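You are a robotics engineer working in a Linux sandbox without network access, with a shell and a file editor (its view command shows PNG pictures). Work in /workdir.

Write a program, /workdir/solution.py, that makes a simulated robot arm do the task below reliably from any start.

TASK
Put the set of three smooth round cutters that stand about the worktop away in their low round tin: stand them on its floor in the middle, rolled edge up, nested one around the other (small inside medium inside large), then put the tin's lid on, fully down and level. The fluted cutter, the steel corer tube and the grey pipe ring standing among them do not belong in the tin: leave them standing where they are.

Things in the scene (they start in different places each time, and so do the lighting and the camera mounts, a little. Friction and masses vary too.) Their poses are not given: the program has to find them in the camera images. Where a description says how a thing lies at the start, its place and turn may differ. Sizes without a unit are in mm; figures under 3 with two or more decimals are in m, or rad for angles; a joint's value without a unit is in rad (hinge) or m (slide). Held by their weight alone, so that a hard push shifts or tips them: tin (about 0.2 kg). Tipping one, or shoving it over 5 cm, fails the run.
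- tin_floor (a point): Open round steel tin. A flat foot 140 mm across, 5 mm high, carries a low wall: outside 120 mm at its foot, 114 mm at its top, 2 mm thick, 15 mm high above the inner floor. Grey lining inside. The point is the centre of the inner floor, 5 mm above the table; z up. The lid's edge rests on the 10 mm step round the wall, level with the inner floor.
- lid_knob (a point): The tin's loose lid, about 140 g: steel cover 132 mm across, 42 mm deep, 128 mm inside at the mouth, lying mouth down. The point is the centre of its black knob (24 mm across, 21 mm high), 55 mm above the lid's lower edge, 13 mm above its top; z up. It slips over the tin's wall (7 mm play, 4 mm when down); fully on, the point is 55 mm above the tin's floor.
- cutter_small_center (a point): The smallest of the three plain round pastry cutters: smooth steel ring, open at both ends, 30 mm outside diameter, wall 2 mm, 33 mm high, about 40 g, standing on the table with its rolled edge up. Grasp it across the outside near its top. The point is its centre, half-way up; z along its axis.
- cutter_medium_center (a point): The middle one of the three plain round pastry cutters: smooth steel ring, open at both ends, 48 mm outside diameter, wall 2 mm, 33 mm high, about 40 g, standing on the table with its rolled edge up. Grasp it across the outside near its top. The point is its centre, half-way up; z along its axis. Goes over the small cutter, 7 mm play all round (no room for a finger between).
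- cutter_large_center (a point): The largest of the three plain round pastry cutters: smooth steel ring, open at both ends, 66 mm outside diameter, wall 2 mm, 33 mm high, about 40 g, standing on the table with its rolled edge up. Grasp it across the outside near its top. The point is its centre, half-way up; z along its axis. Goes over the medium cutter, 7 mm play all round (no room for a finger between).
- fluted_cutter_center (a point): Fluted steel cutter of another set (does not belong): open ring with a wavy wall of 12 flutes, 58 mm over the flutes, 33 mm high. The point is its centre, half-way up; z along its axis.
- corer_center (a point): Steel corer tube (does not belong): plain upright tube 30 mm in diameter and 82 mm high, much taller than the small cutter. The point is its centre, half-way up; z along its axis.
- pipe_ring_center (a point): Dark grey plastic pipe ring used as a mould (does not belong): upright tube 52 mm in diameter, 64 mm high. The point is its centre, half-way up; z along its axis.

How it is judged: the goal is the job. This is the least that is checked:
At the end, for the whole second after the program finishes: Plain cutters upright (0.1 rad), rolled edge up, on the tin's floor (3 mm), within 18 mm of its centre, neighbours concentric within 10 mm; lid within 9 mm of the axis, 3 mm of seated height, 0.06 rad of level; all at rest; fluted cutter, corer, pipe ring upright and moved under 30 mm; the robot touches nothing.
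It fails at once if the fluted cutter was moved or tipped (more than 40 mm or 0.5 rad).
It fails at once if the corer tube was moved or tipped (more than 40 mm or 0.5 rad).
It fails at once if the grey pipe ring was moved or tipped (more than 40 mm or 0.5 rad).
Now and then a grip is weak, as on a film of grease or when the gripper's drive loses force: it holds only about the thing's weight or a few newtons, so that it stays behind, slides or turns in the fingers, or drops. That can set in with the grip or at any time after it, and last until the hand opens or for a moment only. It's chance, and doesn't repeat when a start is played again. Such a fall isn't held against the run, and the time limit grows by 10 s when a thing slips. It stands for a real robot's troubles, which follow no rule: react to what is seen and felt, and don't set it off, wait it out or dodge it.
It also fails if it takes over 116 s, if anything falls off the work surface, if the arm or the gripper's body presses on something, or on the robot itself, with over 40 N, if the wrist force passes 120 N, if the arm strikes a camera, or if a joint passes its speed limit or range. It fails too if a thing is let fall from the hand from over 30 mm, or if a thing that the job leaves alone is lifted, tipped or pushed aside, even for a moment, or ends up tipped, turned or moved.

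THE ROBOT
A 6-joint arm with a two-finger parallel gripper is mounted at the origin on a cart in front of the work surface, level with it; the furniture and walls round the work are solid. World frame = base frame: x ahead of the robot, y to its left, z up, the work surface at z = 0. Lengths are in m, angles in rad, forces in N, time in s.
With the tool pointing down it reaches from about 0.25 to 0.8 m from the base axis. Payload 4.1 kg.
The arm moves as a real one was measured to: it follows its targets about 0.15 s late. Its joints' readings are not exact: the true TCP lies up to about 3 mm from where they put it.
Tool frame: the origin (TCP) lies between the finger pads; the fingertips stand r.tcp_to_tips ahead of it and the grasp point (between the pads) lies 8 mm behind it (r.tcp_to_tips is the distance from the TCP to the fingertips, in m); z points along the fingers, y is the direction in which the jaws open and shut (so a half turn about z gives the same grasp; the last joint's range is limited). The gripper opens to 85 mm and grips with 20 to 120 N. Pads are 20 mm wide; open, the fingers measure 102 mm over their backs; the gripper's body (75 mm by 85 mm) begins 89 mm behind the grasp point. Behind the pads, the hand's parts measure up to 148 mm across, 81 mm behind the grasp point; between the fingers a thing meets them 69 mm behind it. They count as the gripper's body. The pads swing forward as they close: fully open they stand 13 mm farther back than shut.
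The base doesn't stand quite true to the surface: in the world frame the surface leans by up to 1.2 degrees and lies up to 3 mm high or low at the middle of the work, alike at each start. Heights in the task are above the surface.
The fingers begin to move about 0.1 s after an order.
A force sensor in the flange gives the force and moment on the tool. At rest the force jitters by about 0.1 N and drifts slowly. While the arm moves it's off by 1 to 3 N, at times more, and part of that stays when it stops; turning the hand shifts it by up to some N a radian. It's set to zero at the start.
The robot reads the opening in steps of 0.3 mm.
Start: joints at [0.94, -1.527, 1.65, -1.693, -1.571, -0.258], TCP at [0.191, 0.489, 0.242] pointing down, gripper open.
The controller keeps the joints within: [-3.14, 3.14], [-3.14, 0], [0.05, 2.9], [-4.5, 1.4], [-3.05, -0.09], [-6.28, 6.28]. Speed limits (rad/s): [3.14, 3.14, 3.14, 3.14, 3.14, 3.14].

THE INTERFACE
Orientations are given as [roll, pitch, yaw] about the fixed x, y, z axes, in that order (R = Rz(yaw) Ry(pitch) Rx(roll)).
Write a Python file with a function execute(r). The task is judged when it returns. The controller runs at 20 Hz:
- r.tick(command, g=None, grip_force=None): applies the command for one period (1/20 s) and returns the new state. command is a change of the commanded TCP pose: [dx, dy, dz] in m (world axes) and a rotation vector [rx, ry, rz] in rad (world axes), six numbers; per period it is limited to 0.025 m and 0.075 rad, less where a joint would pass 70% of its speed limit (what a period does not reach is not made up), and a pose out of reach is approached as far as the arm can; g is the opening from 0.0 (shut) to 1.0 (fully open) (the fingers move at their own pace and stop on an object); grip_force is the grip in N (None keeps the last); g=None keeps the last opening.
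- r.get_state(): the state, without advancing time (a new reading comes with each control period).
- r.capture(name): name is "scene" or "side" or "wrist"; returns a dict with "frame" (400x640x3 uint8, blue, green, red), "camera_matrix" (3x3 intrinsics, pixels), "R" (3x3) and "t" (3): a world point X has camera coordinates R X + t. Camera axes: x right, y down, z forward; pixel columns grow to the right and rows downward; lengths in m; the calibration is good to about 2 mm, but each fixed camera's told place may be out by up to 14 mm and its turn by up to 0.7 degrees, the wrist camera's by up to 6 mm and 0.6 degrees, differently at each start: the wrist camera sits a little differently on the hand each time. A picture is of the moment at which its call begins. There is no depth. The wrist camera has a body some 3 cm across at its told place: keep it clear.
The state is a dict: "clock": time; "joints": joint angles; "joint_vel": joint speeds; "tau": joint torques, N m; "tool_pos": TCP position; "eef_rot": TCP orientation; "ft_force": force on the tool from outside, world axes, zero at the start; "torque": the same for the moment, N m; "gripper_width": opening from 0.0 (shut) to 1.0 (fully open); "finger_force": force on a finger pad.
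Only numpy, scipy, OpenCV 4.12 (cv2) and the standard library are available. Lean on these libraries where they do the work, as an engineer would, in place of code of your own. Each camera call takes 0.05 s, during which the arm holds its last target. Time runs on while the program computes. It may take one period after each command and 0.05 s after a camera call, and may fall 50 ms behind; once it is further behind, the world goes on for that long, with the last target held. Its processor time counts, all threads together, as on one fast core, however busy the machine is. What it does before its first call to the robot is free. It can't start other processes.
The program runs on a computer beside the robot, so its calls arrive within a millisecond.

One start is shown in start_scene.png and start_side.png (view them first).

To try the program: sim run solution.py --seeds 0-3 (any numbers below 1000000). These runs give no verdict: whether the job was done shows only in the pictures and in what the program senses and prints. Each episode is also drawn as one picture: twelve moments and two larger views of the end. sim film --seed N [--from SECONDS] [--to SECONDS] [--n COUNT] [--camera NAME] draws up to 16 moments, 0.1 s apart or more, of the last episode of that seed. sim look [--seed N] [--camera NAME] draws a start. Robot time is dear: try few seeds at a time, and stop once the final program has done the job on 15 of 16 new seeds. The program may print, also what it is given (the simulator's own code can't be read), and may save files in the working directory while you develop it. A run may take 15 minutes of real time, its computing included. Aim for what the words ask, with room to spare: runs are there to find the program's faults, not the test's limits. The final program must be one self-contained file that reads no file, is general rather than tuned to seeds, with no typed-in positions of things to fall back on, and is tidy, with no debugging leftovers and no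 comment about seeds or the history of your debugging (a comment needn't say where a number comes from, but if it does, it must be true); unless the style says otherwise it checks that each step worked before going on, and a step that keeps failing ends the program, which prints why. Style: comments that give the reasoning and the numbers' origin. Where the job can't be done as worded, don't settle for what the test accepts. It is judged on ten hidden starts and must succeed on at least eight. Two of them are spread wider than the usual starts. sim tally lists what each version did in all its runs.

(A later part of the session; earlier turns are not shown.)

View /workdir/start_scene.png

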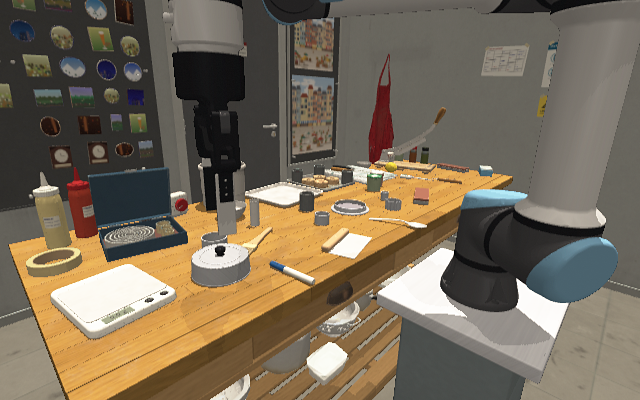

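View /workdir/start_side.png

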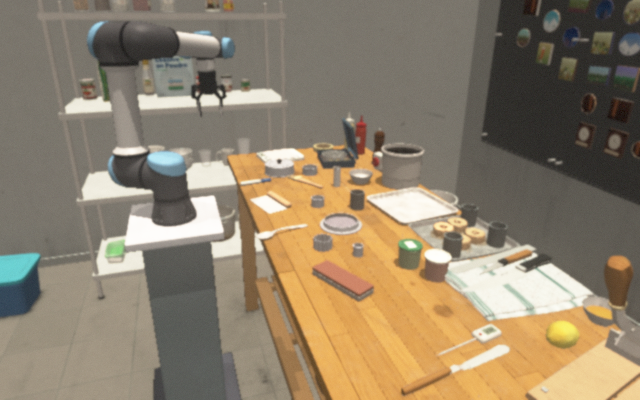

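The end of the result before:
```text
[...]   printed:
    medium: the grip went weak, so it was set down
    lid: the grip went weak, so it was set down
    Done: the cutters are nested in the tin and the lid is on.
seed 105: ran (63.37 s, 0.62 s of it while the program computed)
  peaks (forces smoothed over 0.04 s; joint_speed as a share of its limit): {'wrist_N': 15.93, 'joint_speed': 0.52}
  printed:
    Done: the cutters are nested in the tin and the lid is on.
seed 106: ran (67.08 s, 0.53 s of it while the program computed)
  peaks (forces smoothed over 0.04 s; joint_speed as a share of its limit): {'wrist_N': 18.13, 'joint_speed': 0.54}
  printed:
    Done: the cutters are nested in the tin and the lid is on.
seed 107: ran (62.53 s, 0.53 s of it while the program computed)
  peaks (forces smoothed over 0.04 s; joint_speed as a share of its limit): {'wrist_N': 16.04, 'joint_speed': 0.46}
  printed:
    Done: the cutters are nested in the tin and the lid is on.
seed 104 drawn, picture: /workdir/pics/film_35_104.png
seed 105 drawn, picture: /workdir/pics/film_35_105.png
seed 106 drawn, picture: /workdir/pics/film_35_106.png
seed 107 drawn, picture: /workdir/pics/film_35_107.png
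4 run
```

```bash
cd /workdir; cat > ends.py <<'E'
import cv2,numpy as np,sys,glob
R=[]
for s in range(int(sys.argv[1]),int(sys.argv[2])+1):
  im=cv2.imread(sorted(glob.glob(f'pics/film_*_{s}.png'))[-1])
  a=cv2.resize(im[70:200,0:250],(640,333),interpolation=cv2.INTER_CUBIC);b=cv2.resize(im[520:650,900:1150],(640,333),interpolation=cv2.INTER_CUBIC)
  R.append(np.hstack([a,b,cv2.resize(im[675:,:600],(444,333))]))
cv2.imwrite(sys.argv[3],np.vstack(R))
E
python3 ends.py 100 103 m.png; python3 ends.py 104 107 m1.png
```

View /workdir/m.png

View /workdir/m1.png

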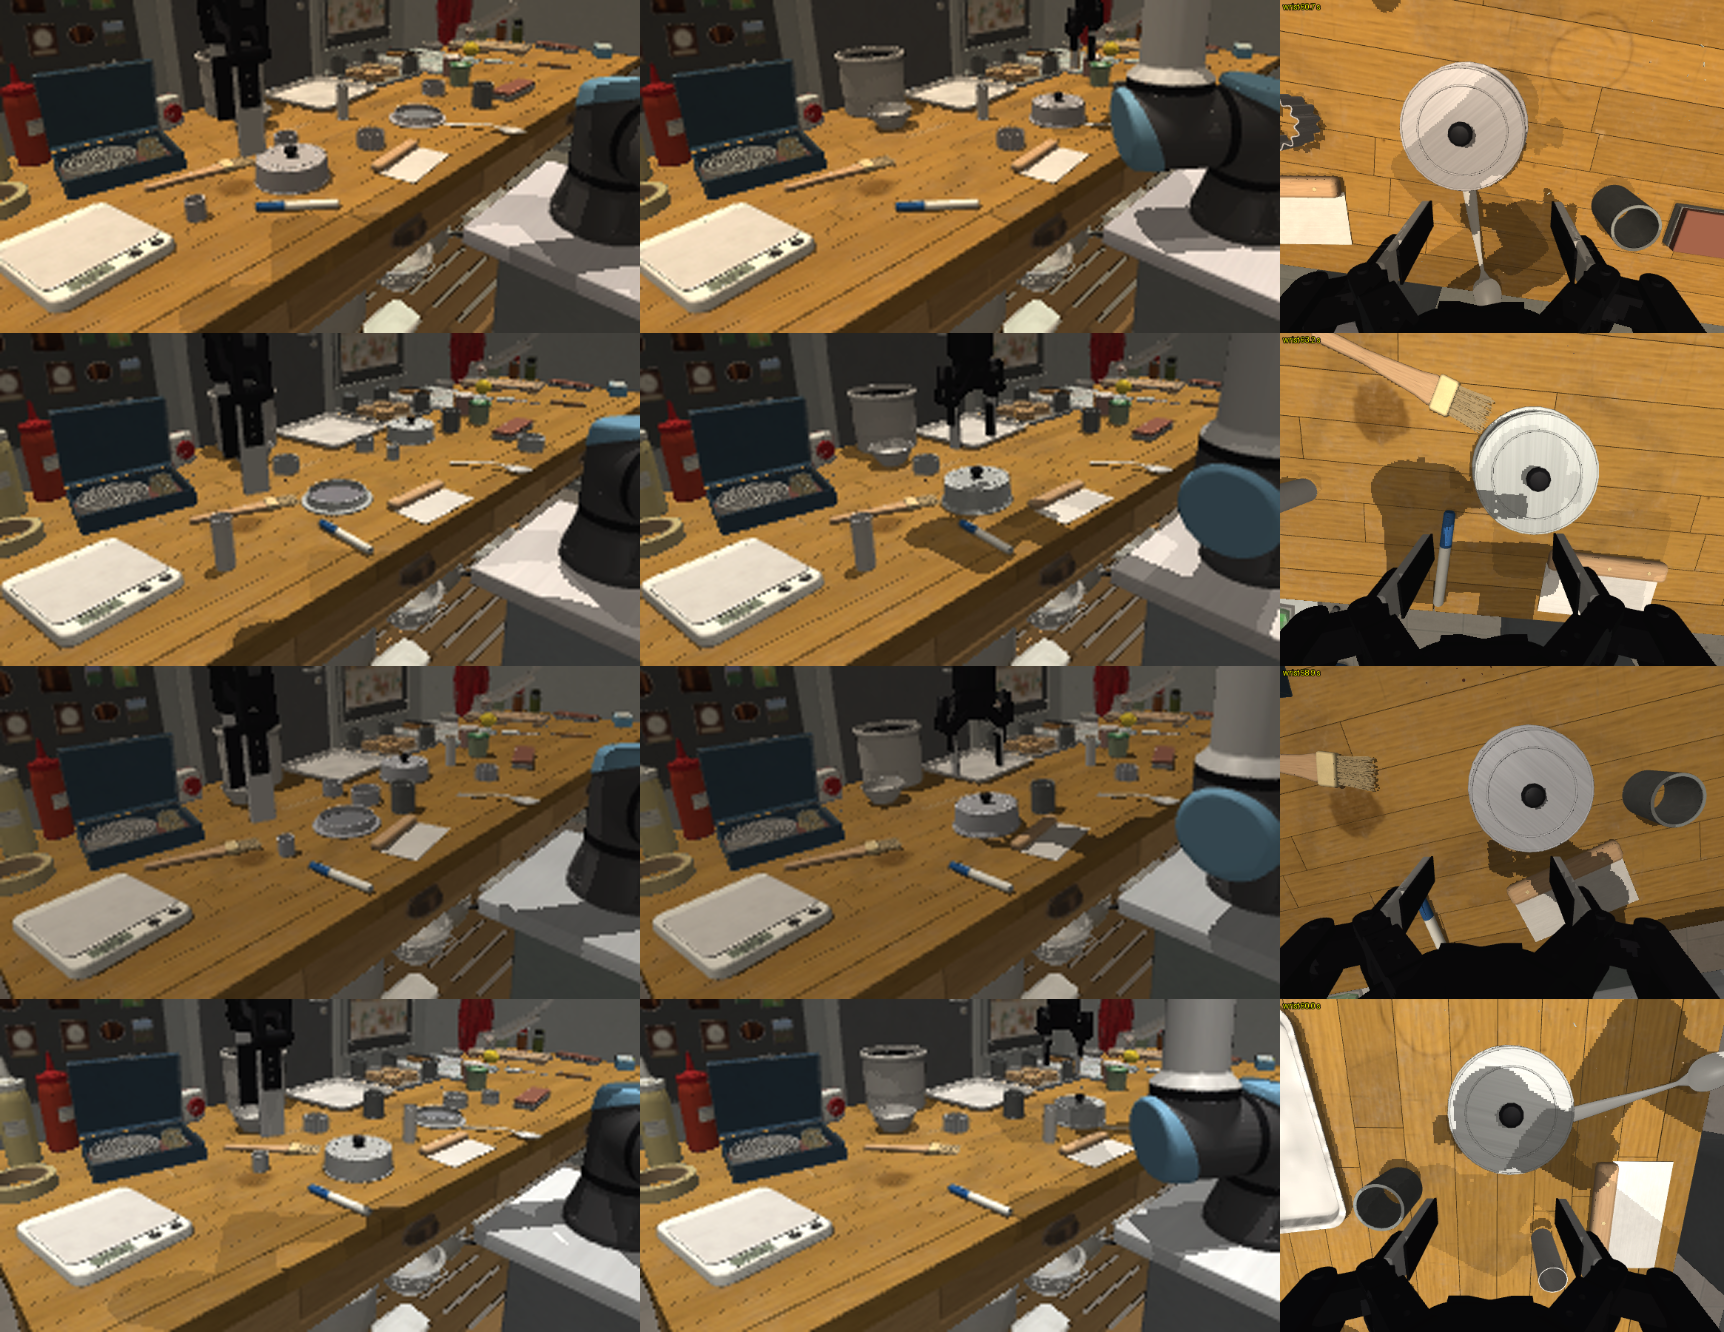

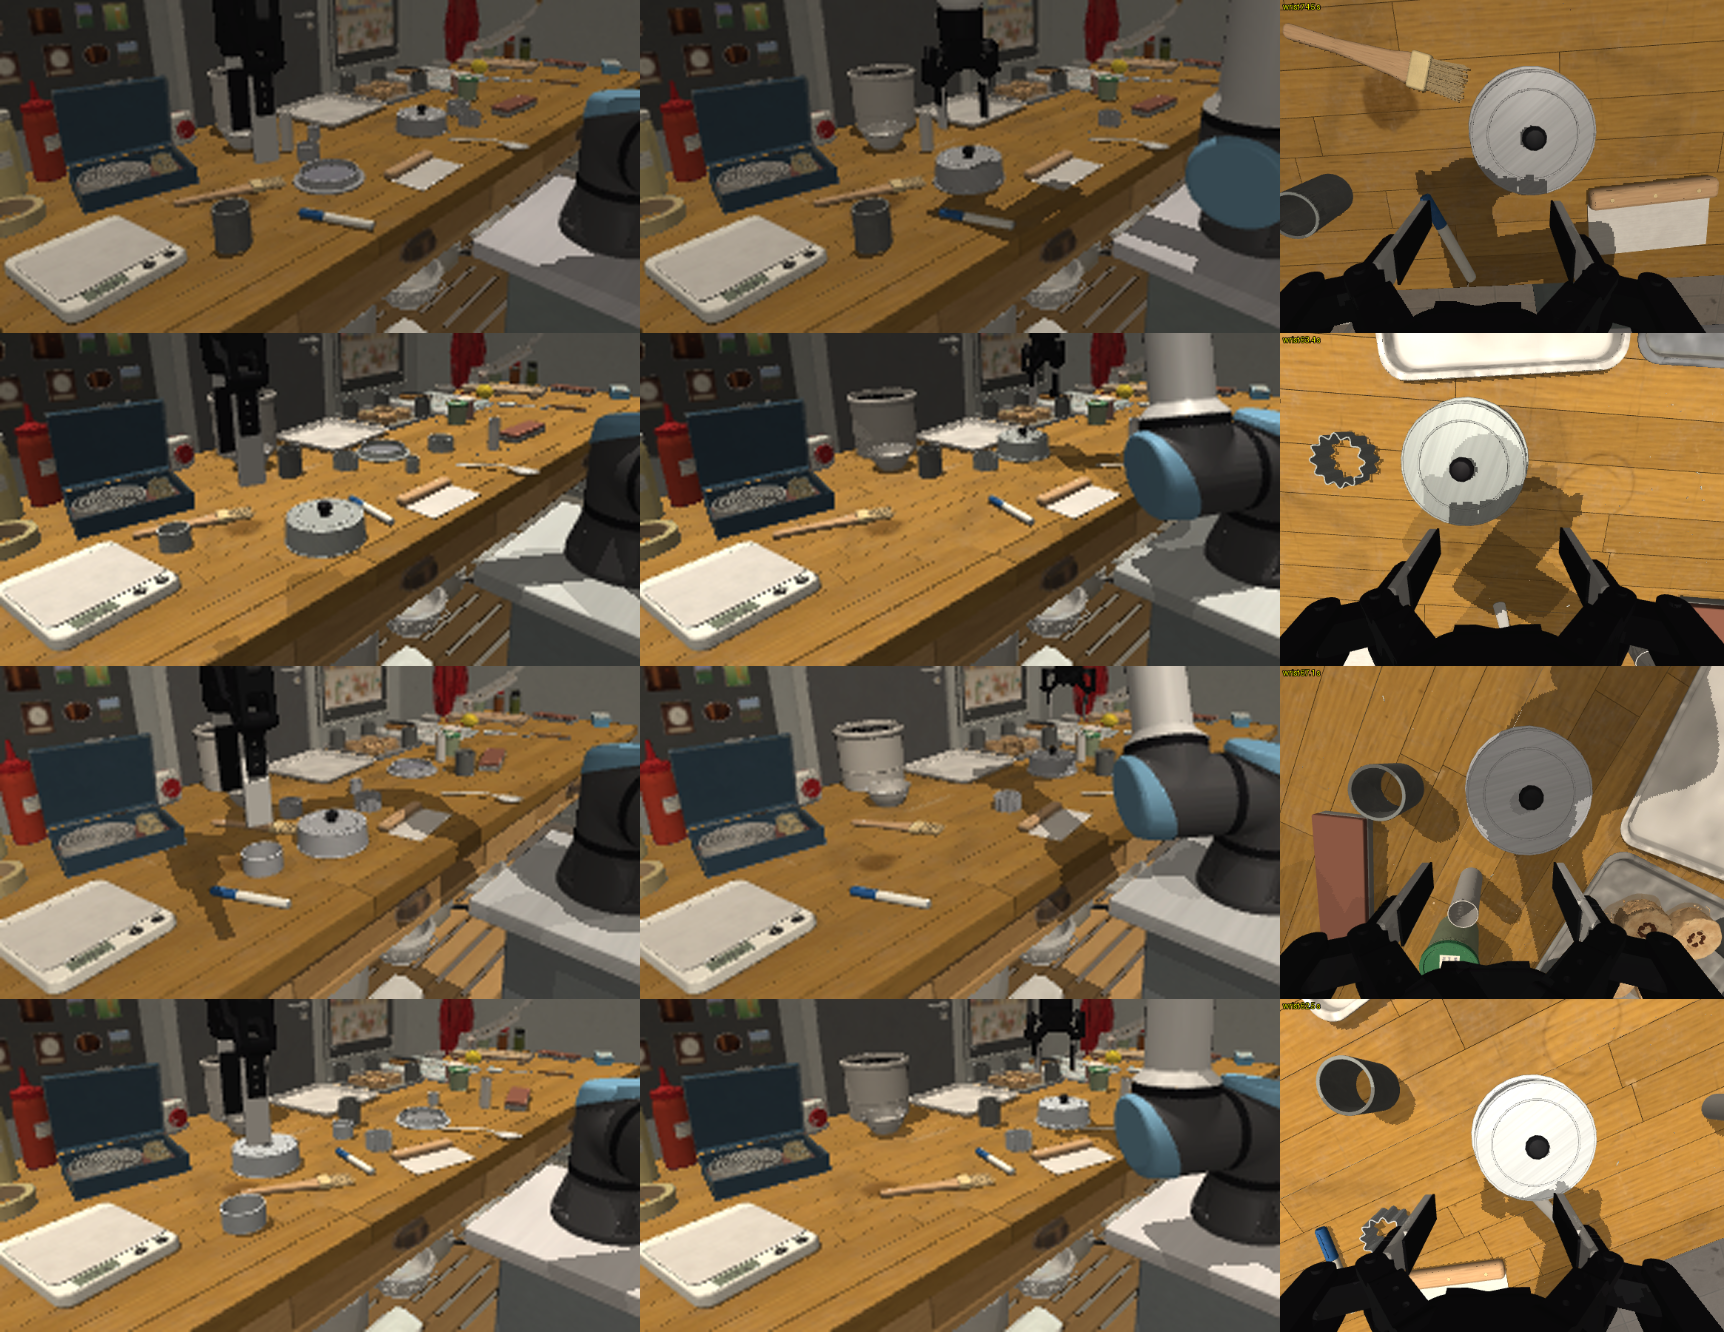

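```bash
cd /workdir; sim run solution.py --seeds 108-111 | grep -v drawn; sim run solution.py --seeds 112-115 | grep -v drawn; python3 ends.py 108 111 m.png; python3 ends.py 112 115 m1.png
```

View /workdir/m.png

View /workdir/m1.png

```text
seed 108: ran (58.81 s, 0.51 s of it while the program computed)
  peaks (forces smoothed over 0.04 s; joint_speed as a share of its limit): {'wrist_N': 15.06, 'joint_speed': 0.5}
  printed:
    Done: the cutters are nested in the tin and the lid is on.
seed 109: ran (59.98 s, 0.47 s of it while the program computed)
  peaks (forces smoothed over 0.04 s; joint_speed as a share of its limit): {'wrist_N': 15.67, 'joint_speed': 0.5}
  printed:
    Done: the cutters are nested in the tin and the lid is on.
seed 110: ran (72.74 s, 0.49 s of it while the program computed)
  peaks (forces smoothed over 0.04 s; joint_speed as a share of its limit): {'wrist_N': 14.65, 'joint_speed': 0.53}
  printed:
    large: it slipped out of the fingers
    Done: the cutters are nested in the tin and the lid is on.
seed 111: ran (65.76 s, 0.56 s of it while the program computed)
  peaks (forces smoothed over 0.04 s; joint_speed as a share of its limit): {'wrist_N': 19.67, 'joint_speed': 0.46}
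  printed:
    Done: the cutters are nested in the tin and the lid is on.
4 run
seed 112: ran (63.21 s, 0.56 s of it while the program computed)
  peaks (forces smoothed over 0.04 s; joint_speed as a share of its limit): {'wrist_N': 16.03, 'joint_speed': 0.56}
  printed:
    Done: the cutters are nested in the tin and the lid is on.
seed 113: ran (62.84 s, 0.54 s of it while the program computed)
  peaks (forces smoothed over 0.04 s; joint_speed as a share of its limit): {'wrist_N': 15.69, 'joint_speed': 0.48}
  printed:
    Done: the cutters are nested in the tin and the lid is on.
seed 114: ran (72.35 s, 0.85 s of it while the program computed)
  peaks (forces smoothed over 0.04 s; joint_speed as a share of its limit): {'wrist_N': 16.93, 'joint_speed': 0.46}
  printed:
    small: it slipped out of the fingers
    Done: the cutters are nested in the tin and the lid is on.
seed 115: ran (63.54 s, 0.54 s of it while the program computed)
  peaks (forces smoothed over 0.04 s; joint_speed as a share of its limit): {'wrist_N': 16.52, 'joint_speed': 0.46}
  printed:
    Done: the cutters are nested in the tin and the lid is on.
4 run
```

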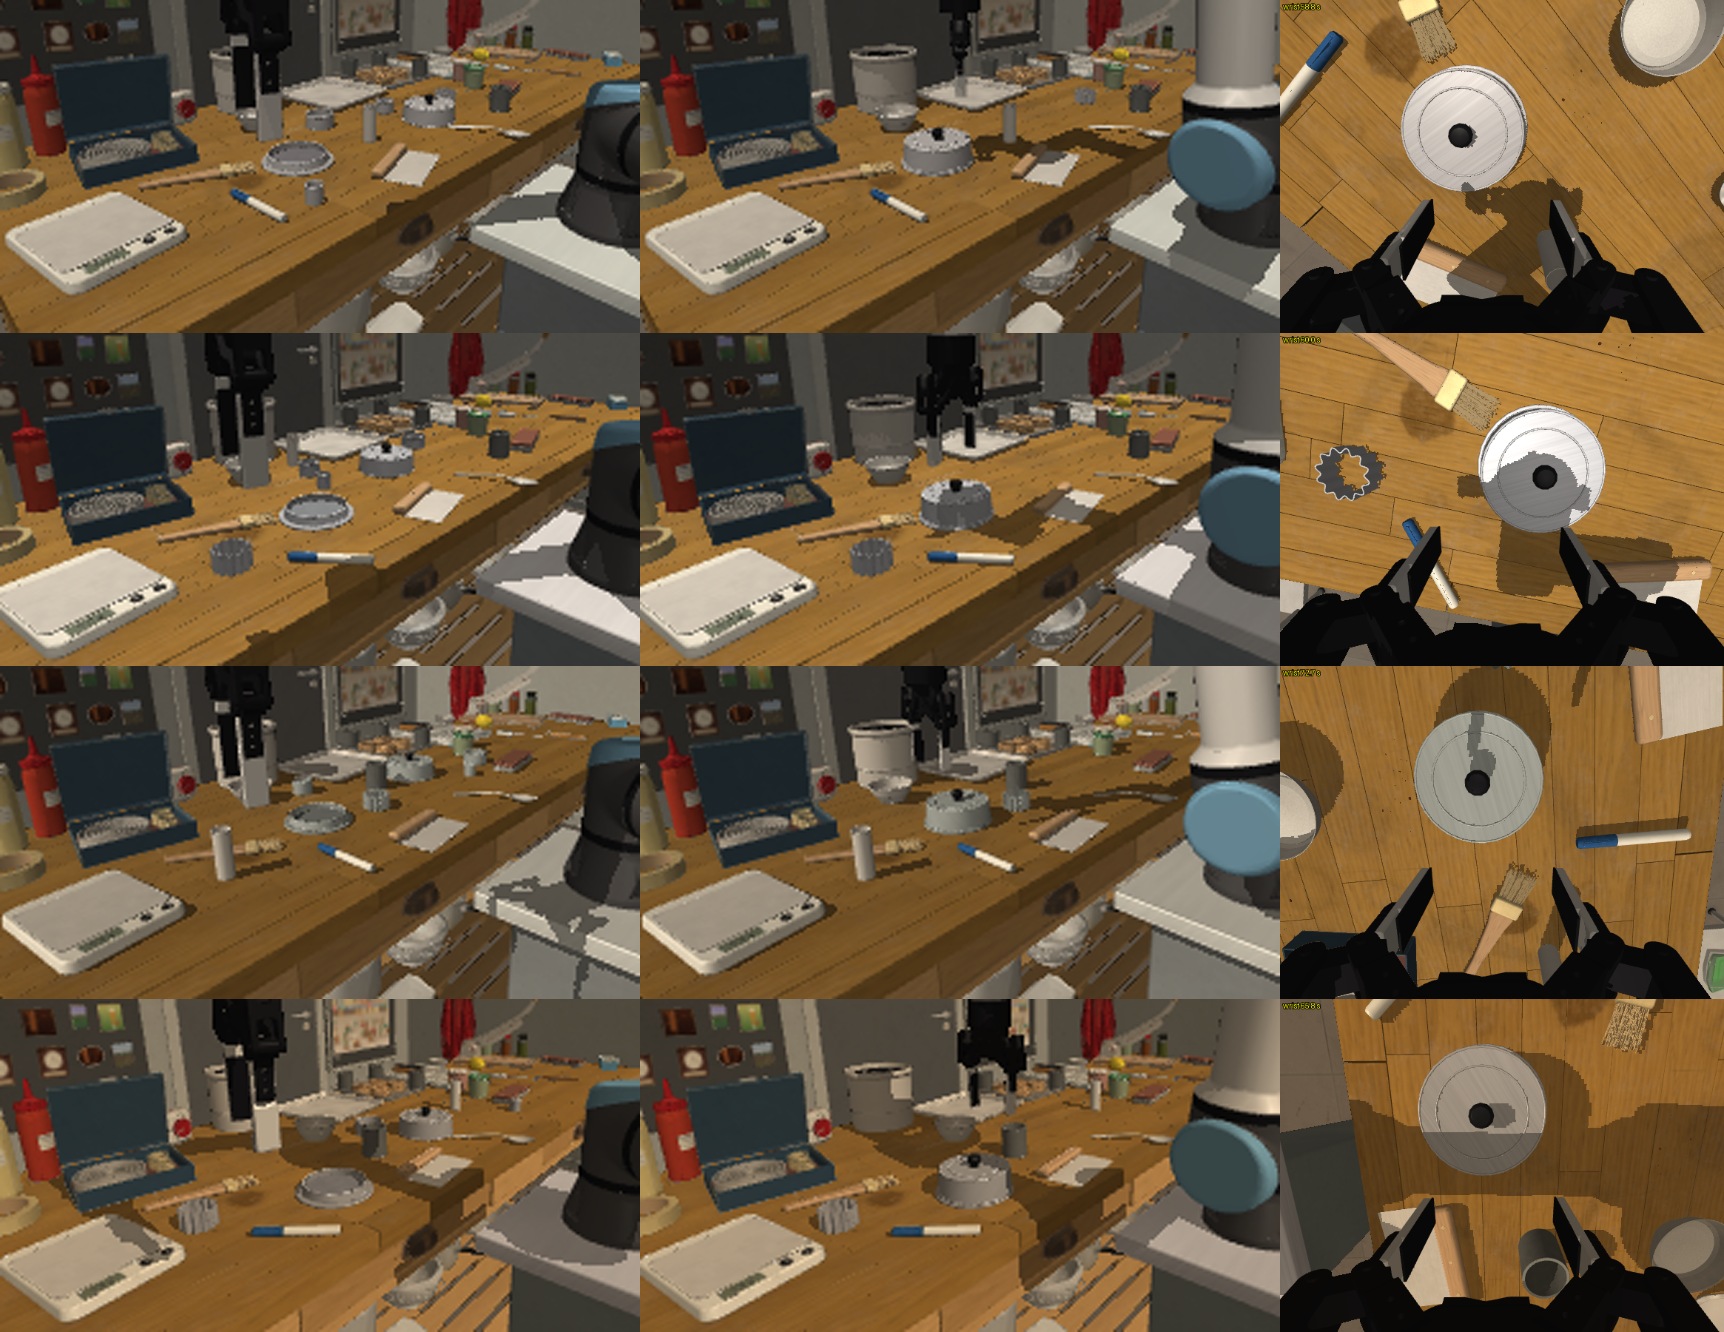

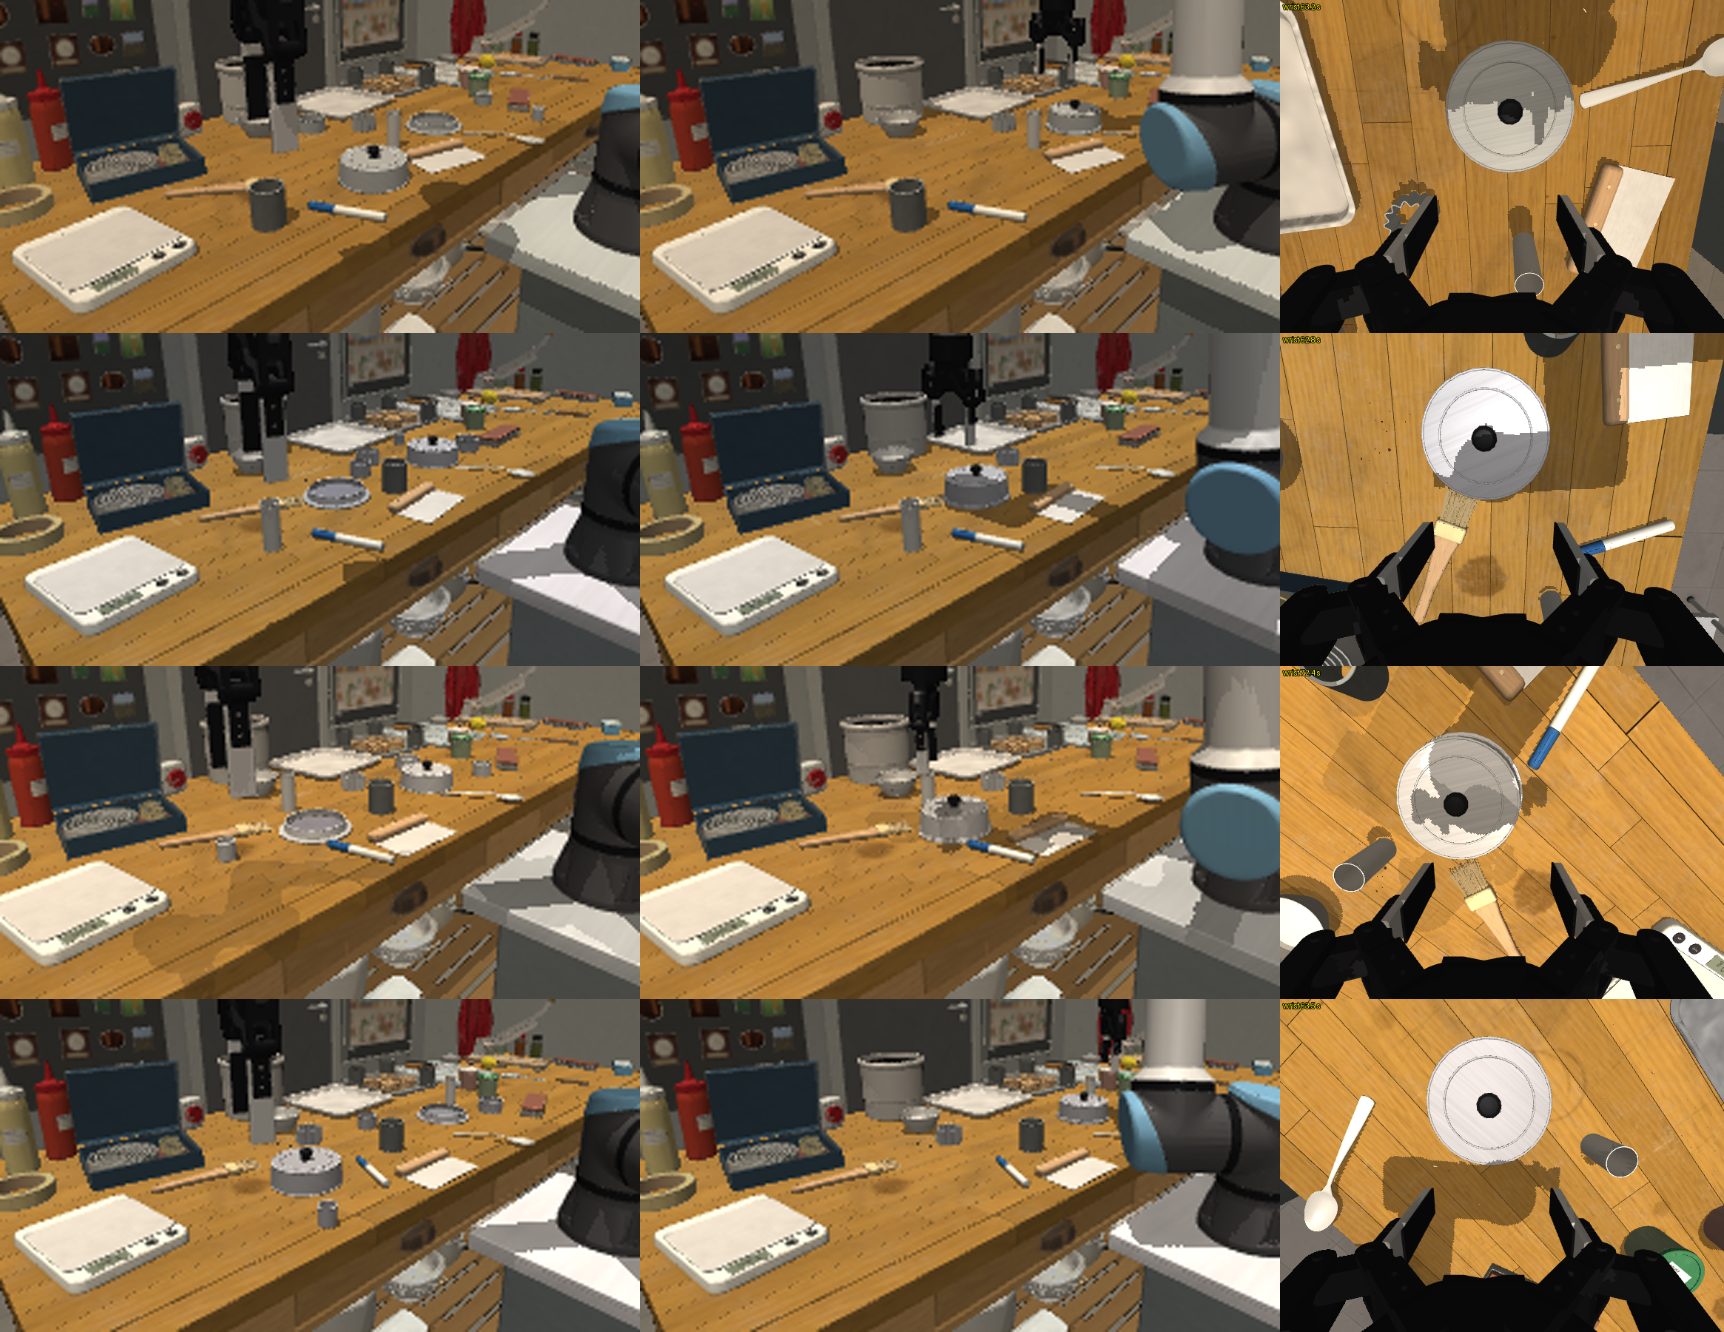

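```bash
cd /workdir; a=$(sim film --seed 114 --from 15.8 --to 19.5 --n 16 --camera wrist | awk '{print $2}'); b=$(sim film --seed 110 --from 39 --to 48 --n 16 --camera wrist| awk '{print $2}'); cp $a m.png; cp $b m1.png; sim tally | tail -30; grep -n -i "seed\|dbg\|open(" solution.py; sed -n 1,85p solution.py
```

View /workdir/m.png

View /workdir/m1.png

```text
version 1, probe.py: 1 runs, on seeds 0; peak wrist force 0 N, highest fall 0 mm, largest shift of a thing to be left alone 0 mm
version 2, probe.py: 4 runs, on seeds 0-3; peak wrist force 2 N, highest fall 0 mm, largest shift of a thing to be left alone 0 mm
version 3, probe.py: 4 runs, on seeds 4-7; peak wrist force 2 N, highest fall 0 mm, largest shift of a thing to be left alone 0 mm
version 4, dev.py: 2 runs, on seeds 4-5; peak wrist force 0 N, highest fall 0 mm, largest shift of a thing to be left alone 0 mm
version 5, dev.py: 2 runs, on seeds 4-5; peak wrist force 21 N, highest fall 0 mm, largest shift of a thing to be left alone 0 mm
version 6, dev.py: 4 runs, on seeds 0-3; peak wrist force 20 N, highest fall 0 mm, largest shift of a thing to be left alone 0 mm
version 7, dev.py: 4 runs, on seeds 0,3,7-8; peak wrist force 17 N, highest fall 0 mm, largest shift of a thing to be left alone 0 mm
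version 8, dev2.py: 1 runs, on seeds 7; peak wrist force 13 N, highest fall 15 mm, largest shift of a thing to be left alone 0 mm
version 9, dev2.py: 1 runs, on seeds 1; peak wrist force 21 N, highest fall 38 mm, largest shift of a thing to be left alone 0 mm
version 10, dev2.py: 2 runs, on seeds 1,4; peak wrist force 23 N, highest fall 34 mm, largest shift of a thing to be left alone 0 mm
version 11, dev2.py: 2 runs, on seeds 4-5; peak wrist force 17 N, highest fall 20 mm, largest shift of a thing to be left alone 0 mm
version 12, solution.py as it stands: 16 runs, on seeds 100-115; peak wrist force 20 N, highest fall 0 mm, largest shift of a thing to be left alone 0 mm
"""Nest three plain pastry cutters in their tin and put the lid on.

Everything is measured with the wrist camera: in the fixed cameras a cutter is
only some 15 pixels wide, and their told places may be 14 mm out.

1. Survey the worktop, recognise the round things by their outlines, and solve
   for their places, the lean of the worktop and the camera's true mount.
2. For each cutter, smallest first, and then the lid: look closely, grip, carry
   low round the obstacles, lower it until the wrist feels it land, let go, and
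   look whether it stands as it should.
3. A thing that stays behind or drops is found again and retried. One that has
   come down askew is first stood back where it came from.

Lengths are in m, angles in rad, forces in N, unless marked px.
"""
from collections import namedtuple

import cv2
import numpy as np
from scipy import ndimage, sparse
from scipy.optimize import differential_evolution, least_squares, linear_sum_assignment
from scipy.sparse.csgraph import dijkstra
from scipy.spatial.transform import Rotation


class StepFailed(Exception):
    """A step did not work; it may be worth another try."""


class GiveUp(Exception):
    """The job cannot be finished; the message says why."""


# --------------------------------------------------------------------------
# The things. Sizes are from the task's description.
# --------------------------------------------------------------------------
# Each is seen as an upright cylinder. For the tin that is its foot. The fluted
# cutter's wavy outline fits no cylinder, so it is just one more obstacle. The
# lid's taper, by which its top's radius is less, is measured in wrist pictures.
Shape = namedtuple("Shape", "radius height hollow taper", defaults=[0.0])
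SHAPES = {
    "small": Shape(0.015, 0.033, True),
    "medium": Shape(0.024, 0.033, True),
    "large": Shape(0.033, 0.033, True),
    "tin": Shape(0.070, 0.005, False),
    "lid": Shape(0.066, 0.042, False, 0.003),
    "corer": Shape(0.015, 0.082, True),
    "pipe": Shape(0.026, 0.064, True),
}
CUTTERS = ("small", "medium", "large")
ORDER = CUTTERS + ("lid",)      # inner ones first: no finger fits between two cutters
WALL = 0.002
TIN_FLOOR = 0.005       # above the worktop; the lid's edge rests at this level too
KNOB_HEIGHT = 0.055     # of its centre, above the lid's lower edge
KNOB_WIDTH = 0.024
TIN_WALL = 0.015        # above the floor
UP = np.array([0.0, 0.0, 1.0])

FULL_OPENING = 0.085
# How a thing is held: its width, and the fingertips' height above its underside.
# The pads cover the upper 16 mm of a cutter, which keeps them above the tin's
# wall, and the knob down to 6 mm above the lid.
Grip = namedtuple("Grip", "width tip_height")
GRIPS = {name: Grip(2 * SHAPES[name].radius, 0.017) for name in CUTTERS}
GRIPS["lid"] = Grip(KNOB_WIDTH, SHAPES["lid"].height + 0.006)
# A carried thing passes this far above everything. That is more than the pads
# cover, so one that slides comes free before it is dragged along or into anything.
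CLEARANCE = 0.020

# Where things are looked for: the arm's reach with the tool down (0.25 to
# 0.8 m), plus a little for the error of a first sighting.
REACH = (0.23, 0.83)


def loose(name):
    """An opening with 12 mm to spare on each side, or as much as there is."""
    return min(GRIPS[name].width + 0.024, FULL_OPENING)


def apart(a, b):
    """Level distance between two points."""
    return np.linalg.norm((a - b)[:2])


# --------------------------------------------------------------------------
```

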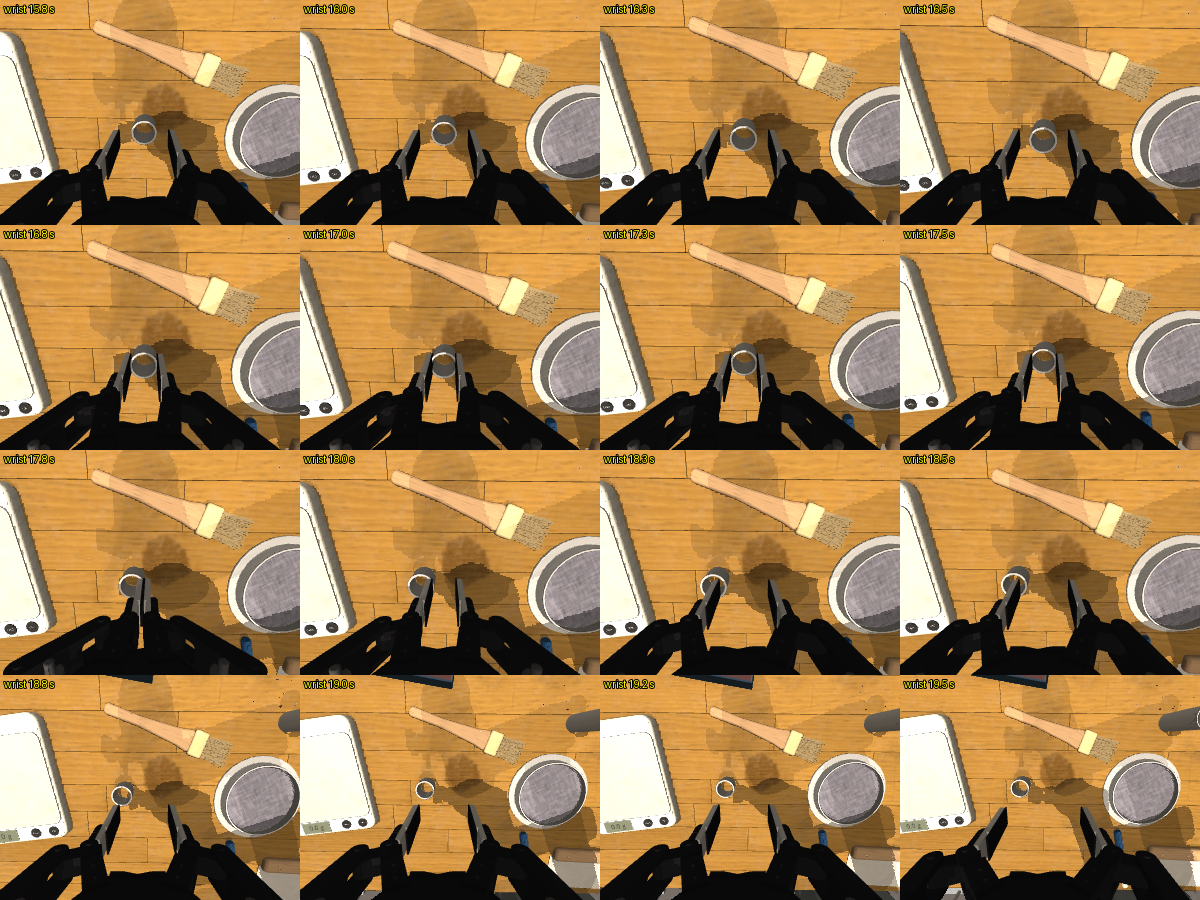

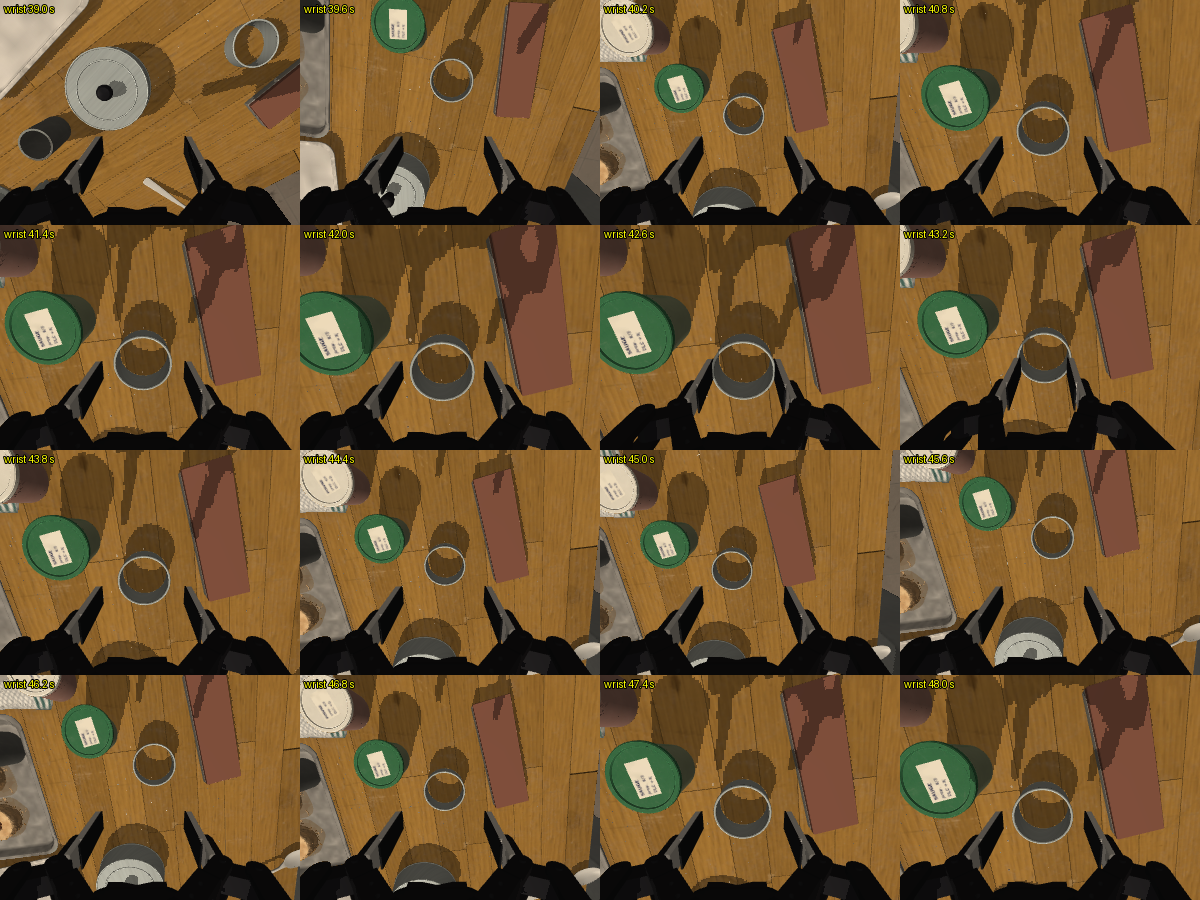

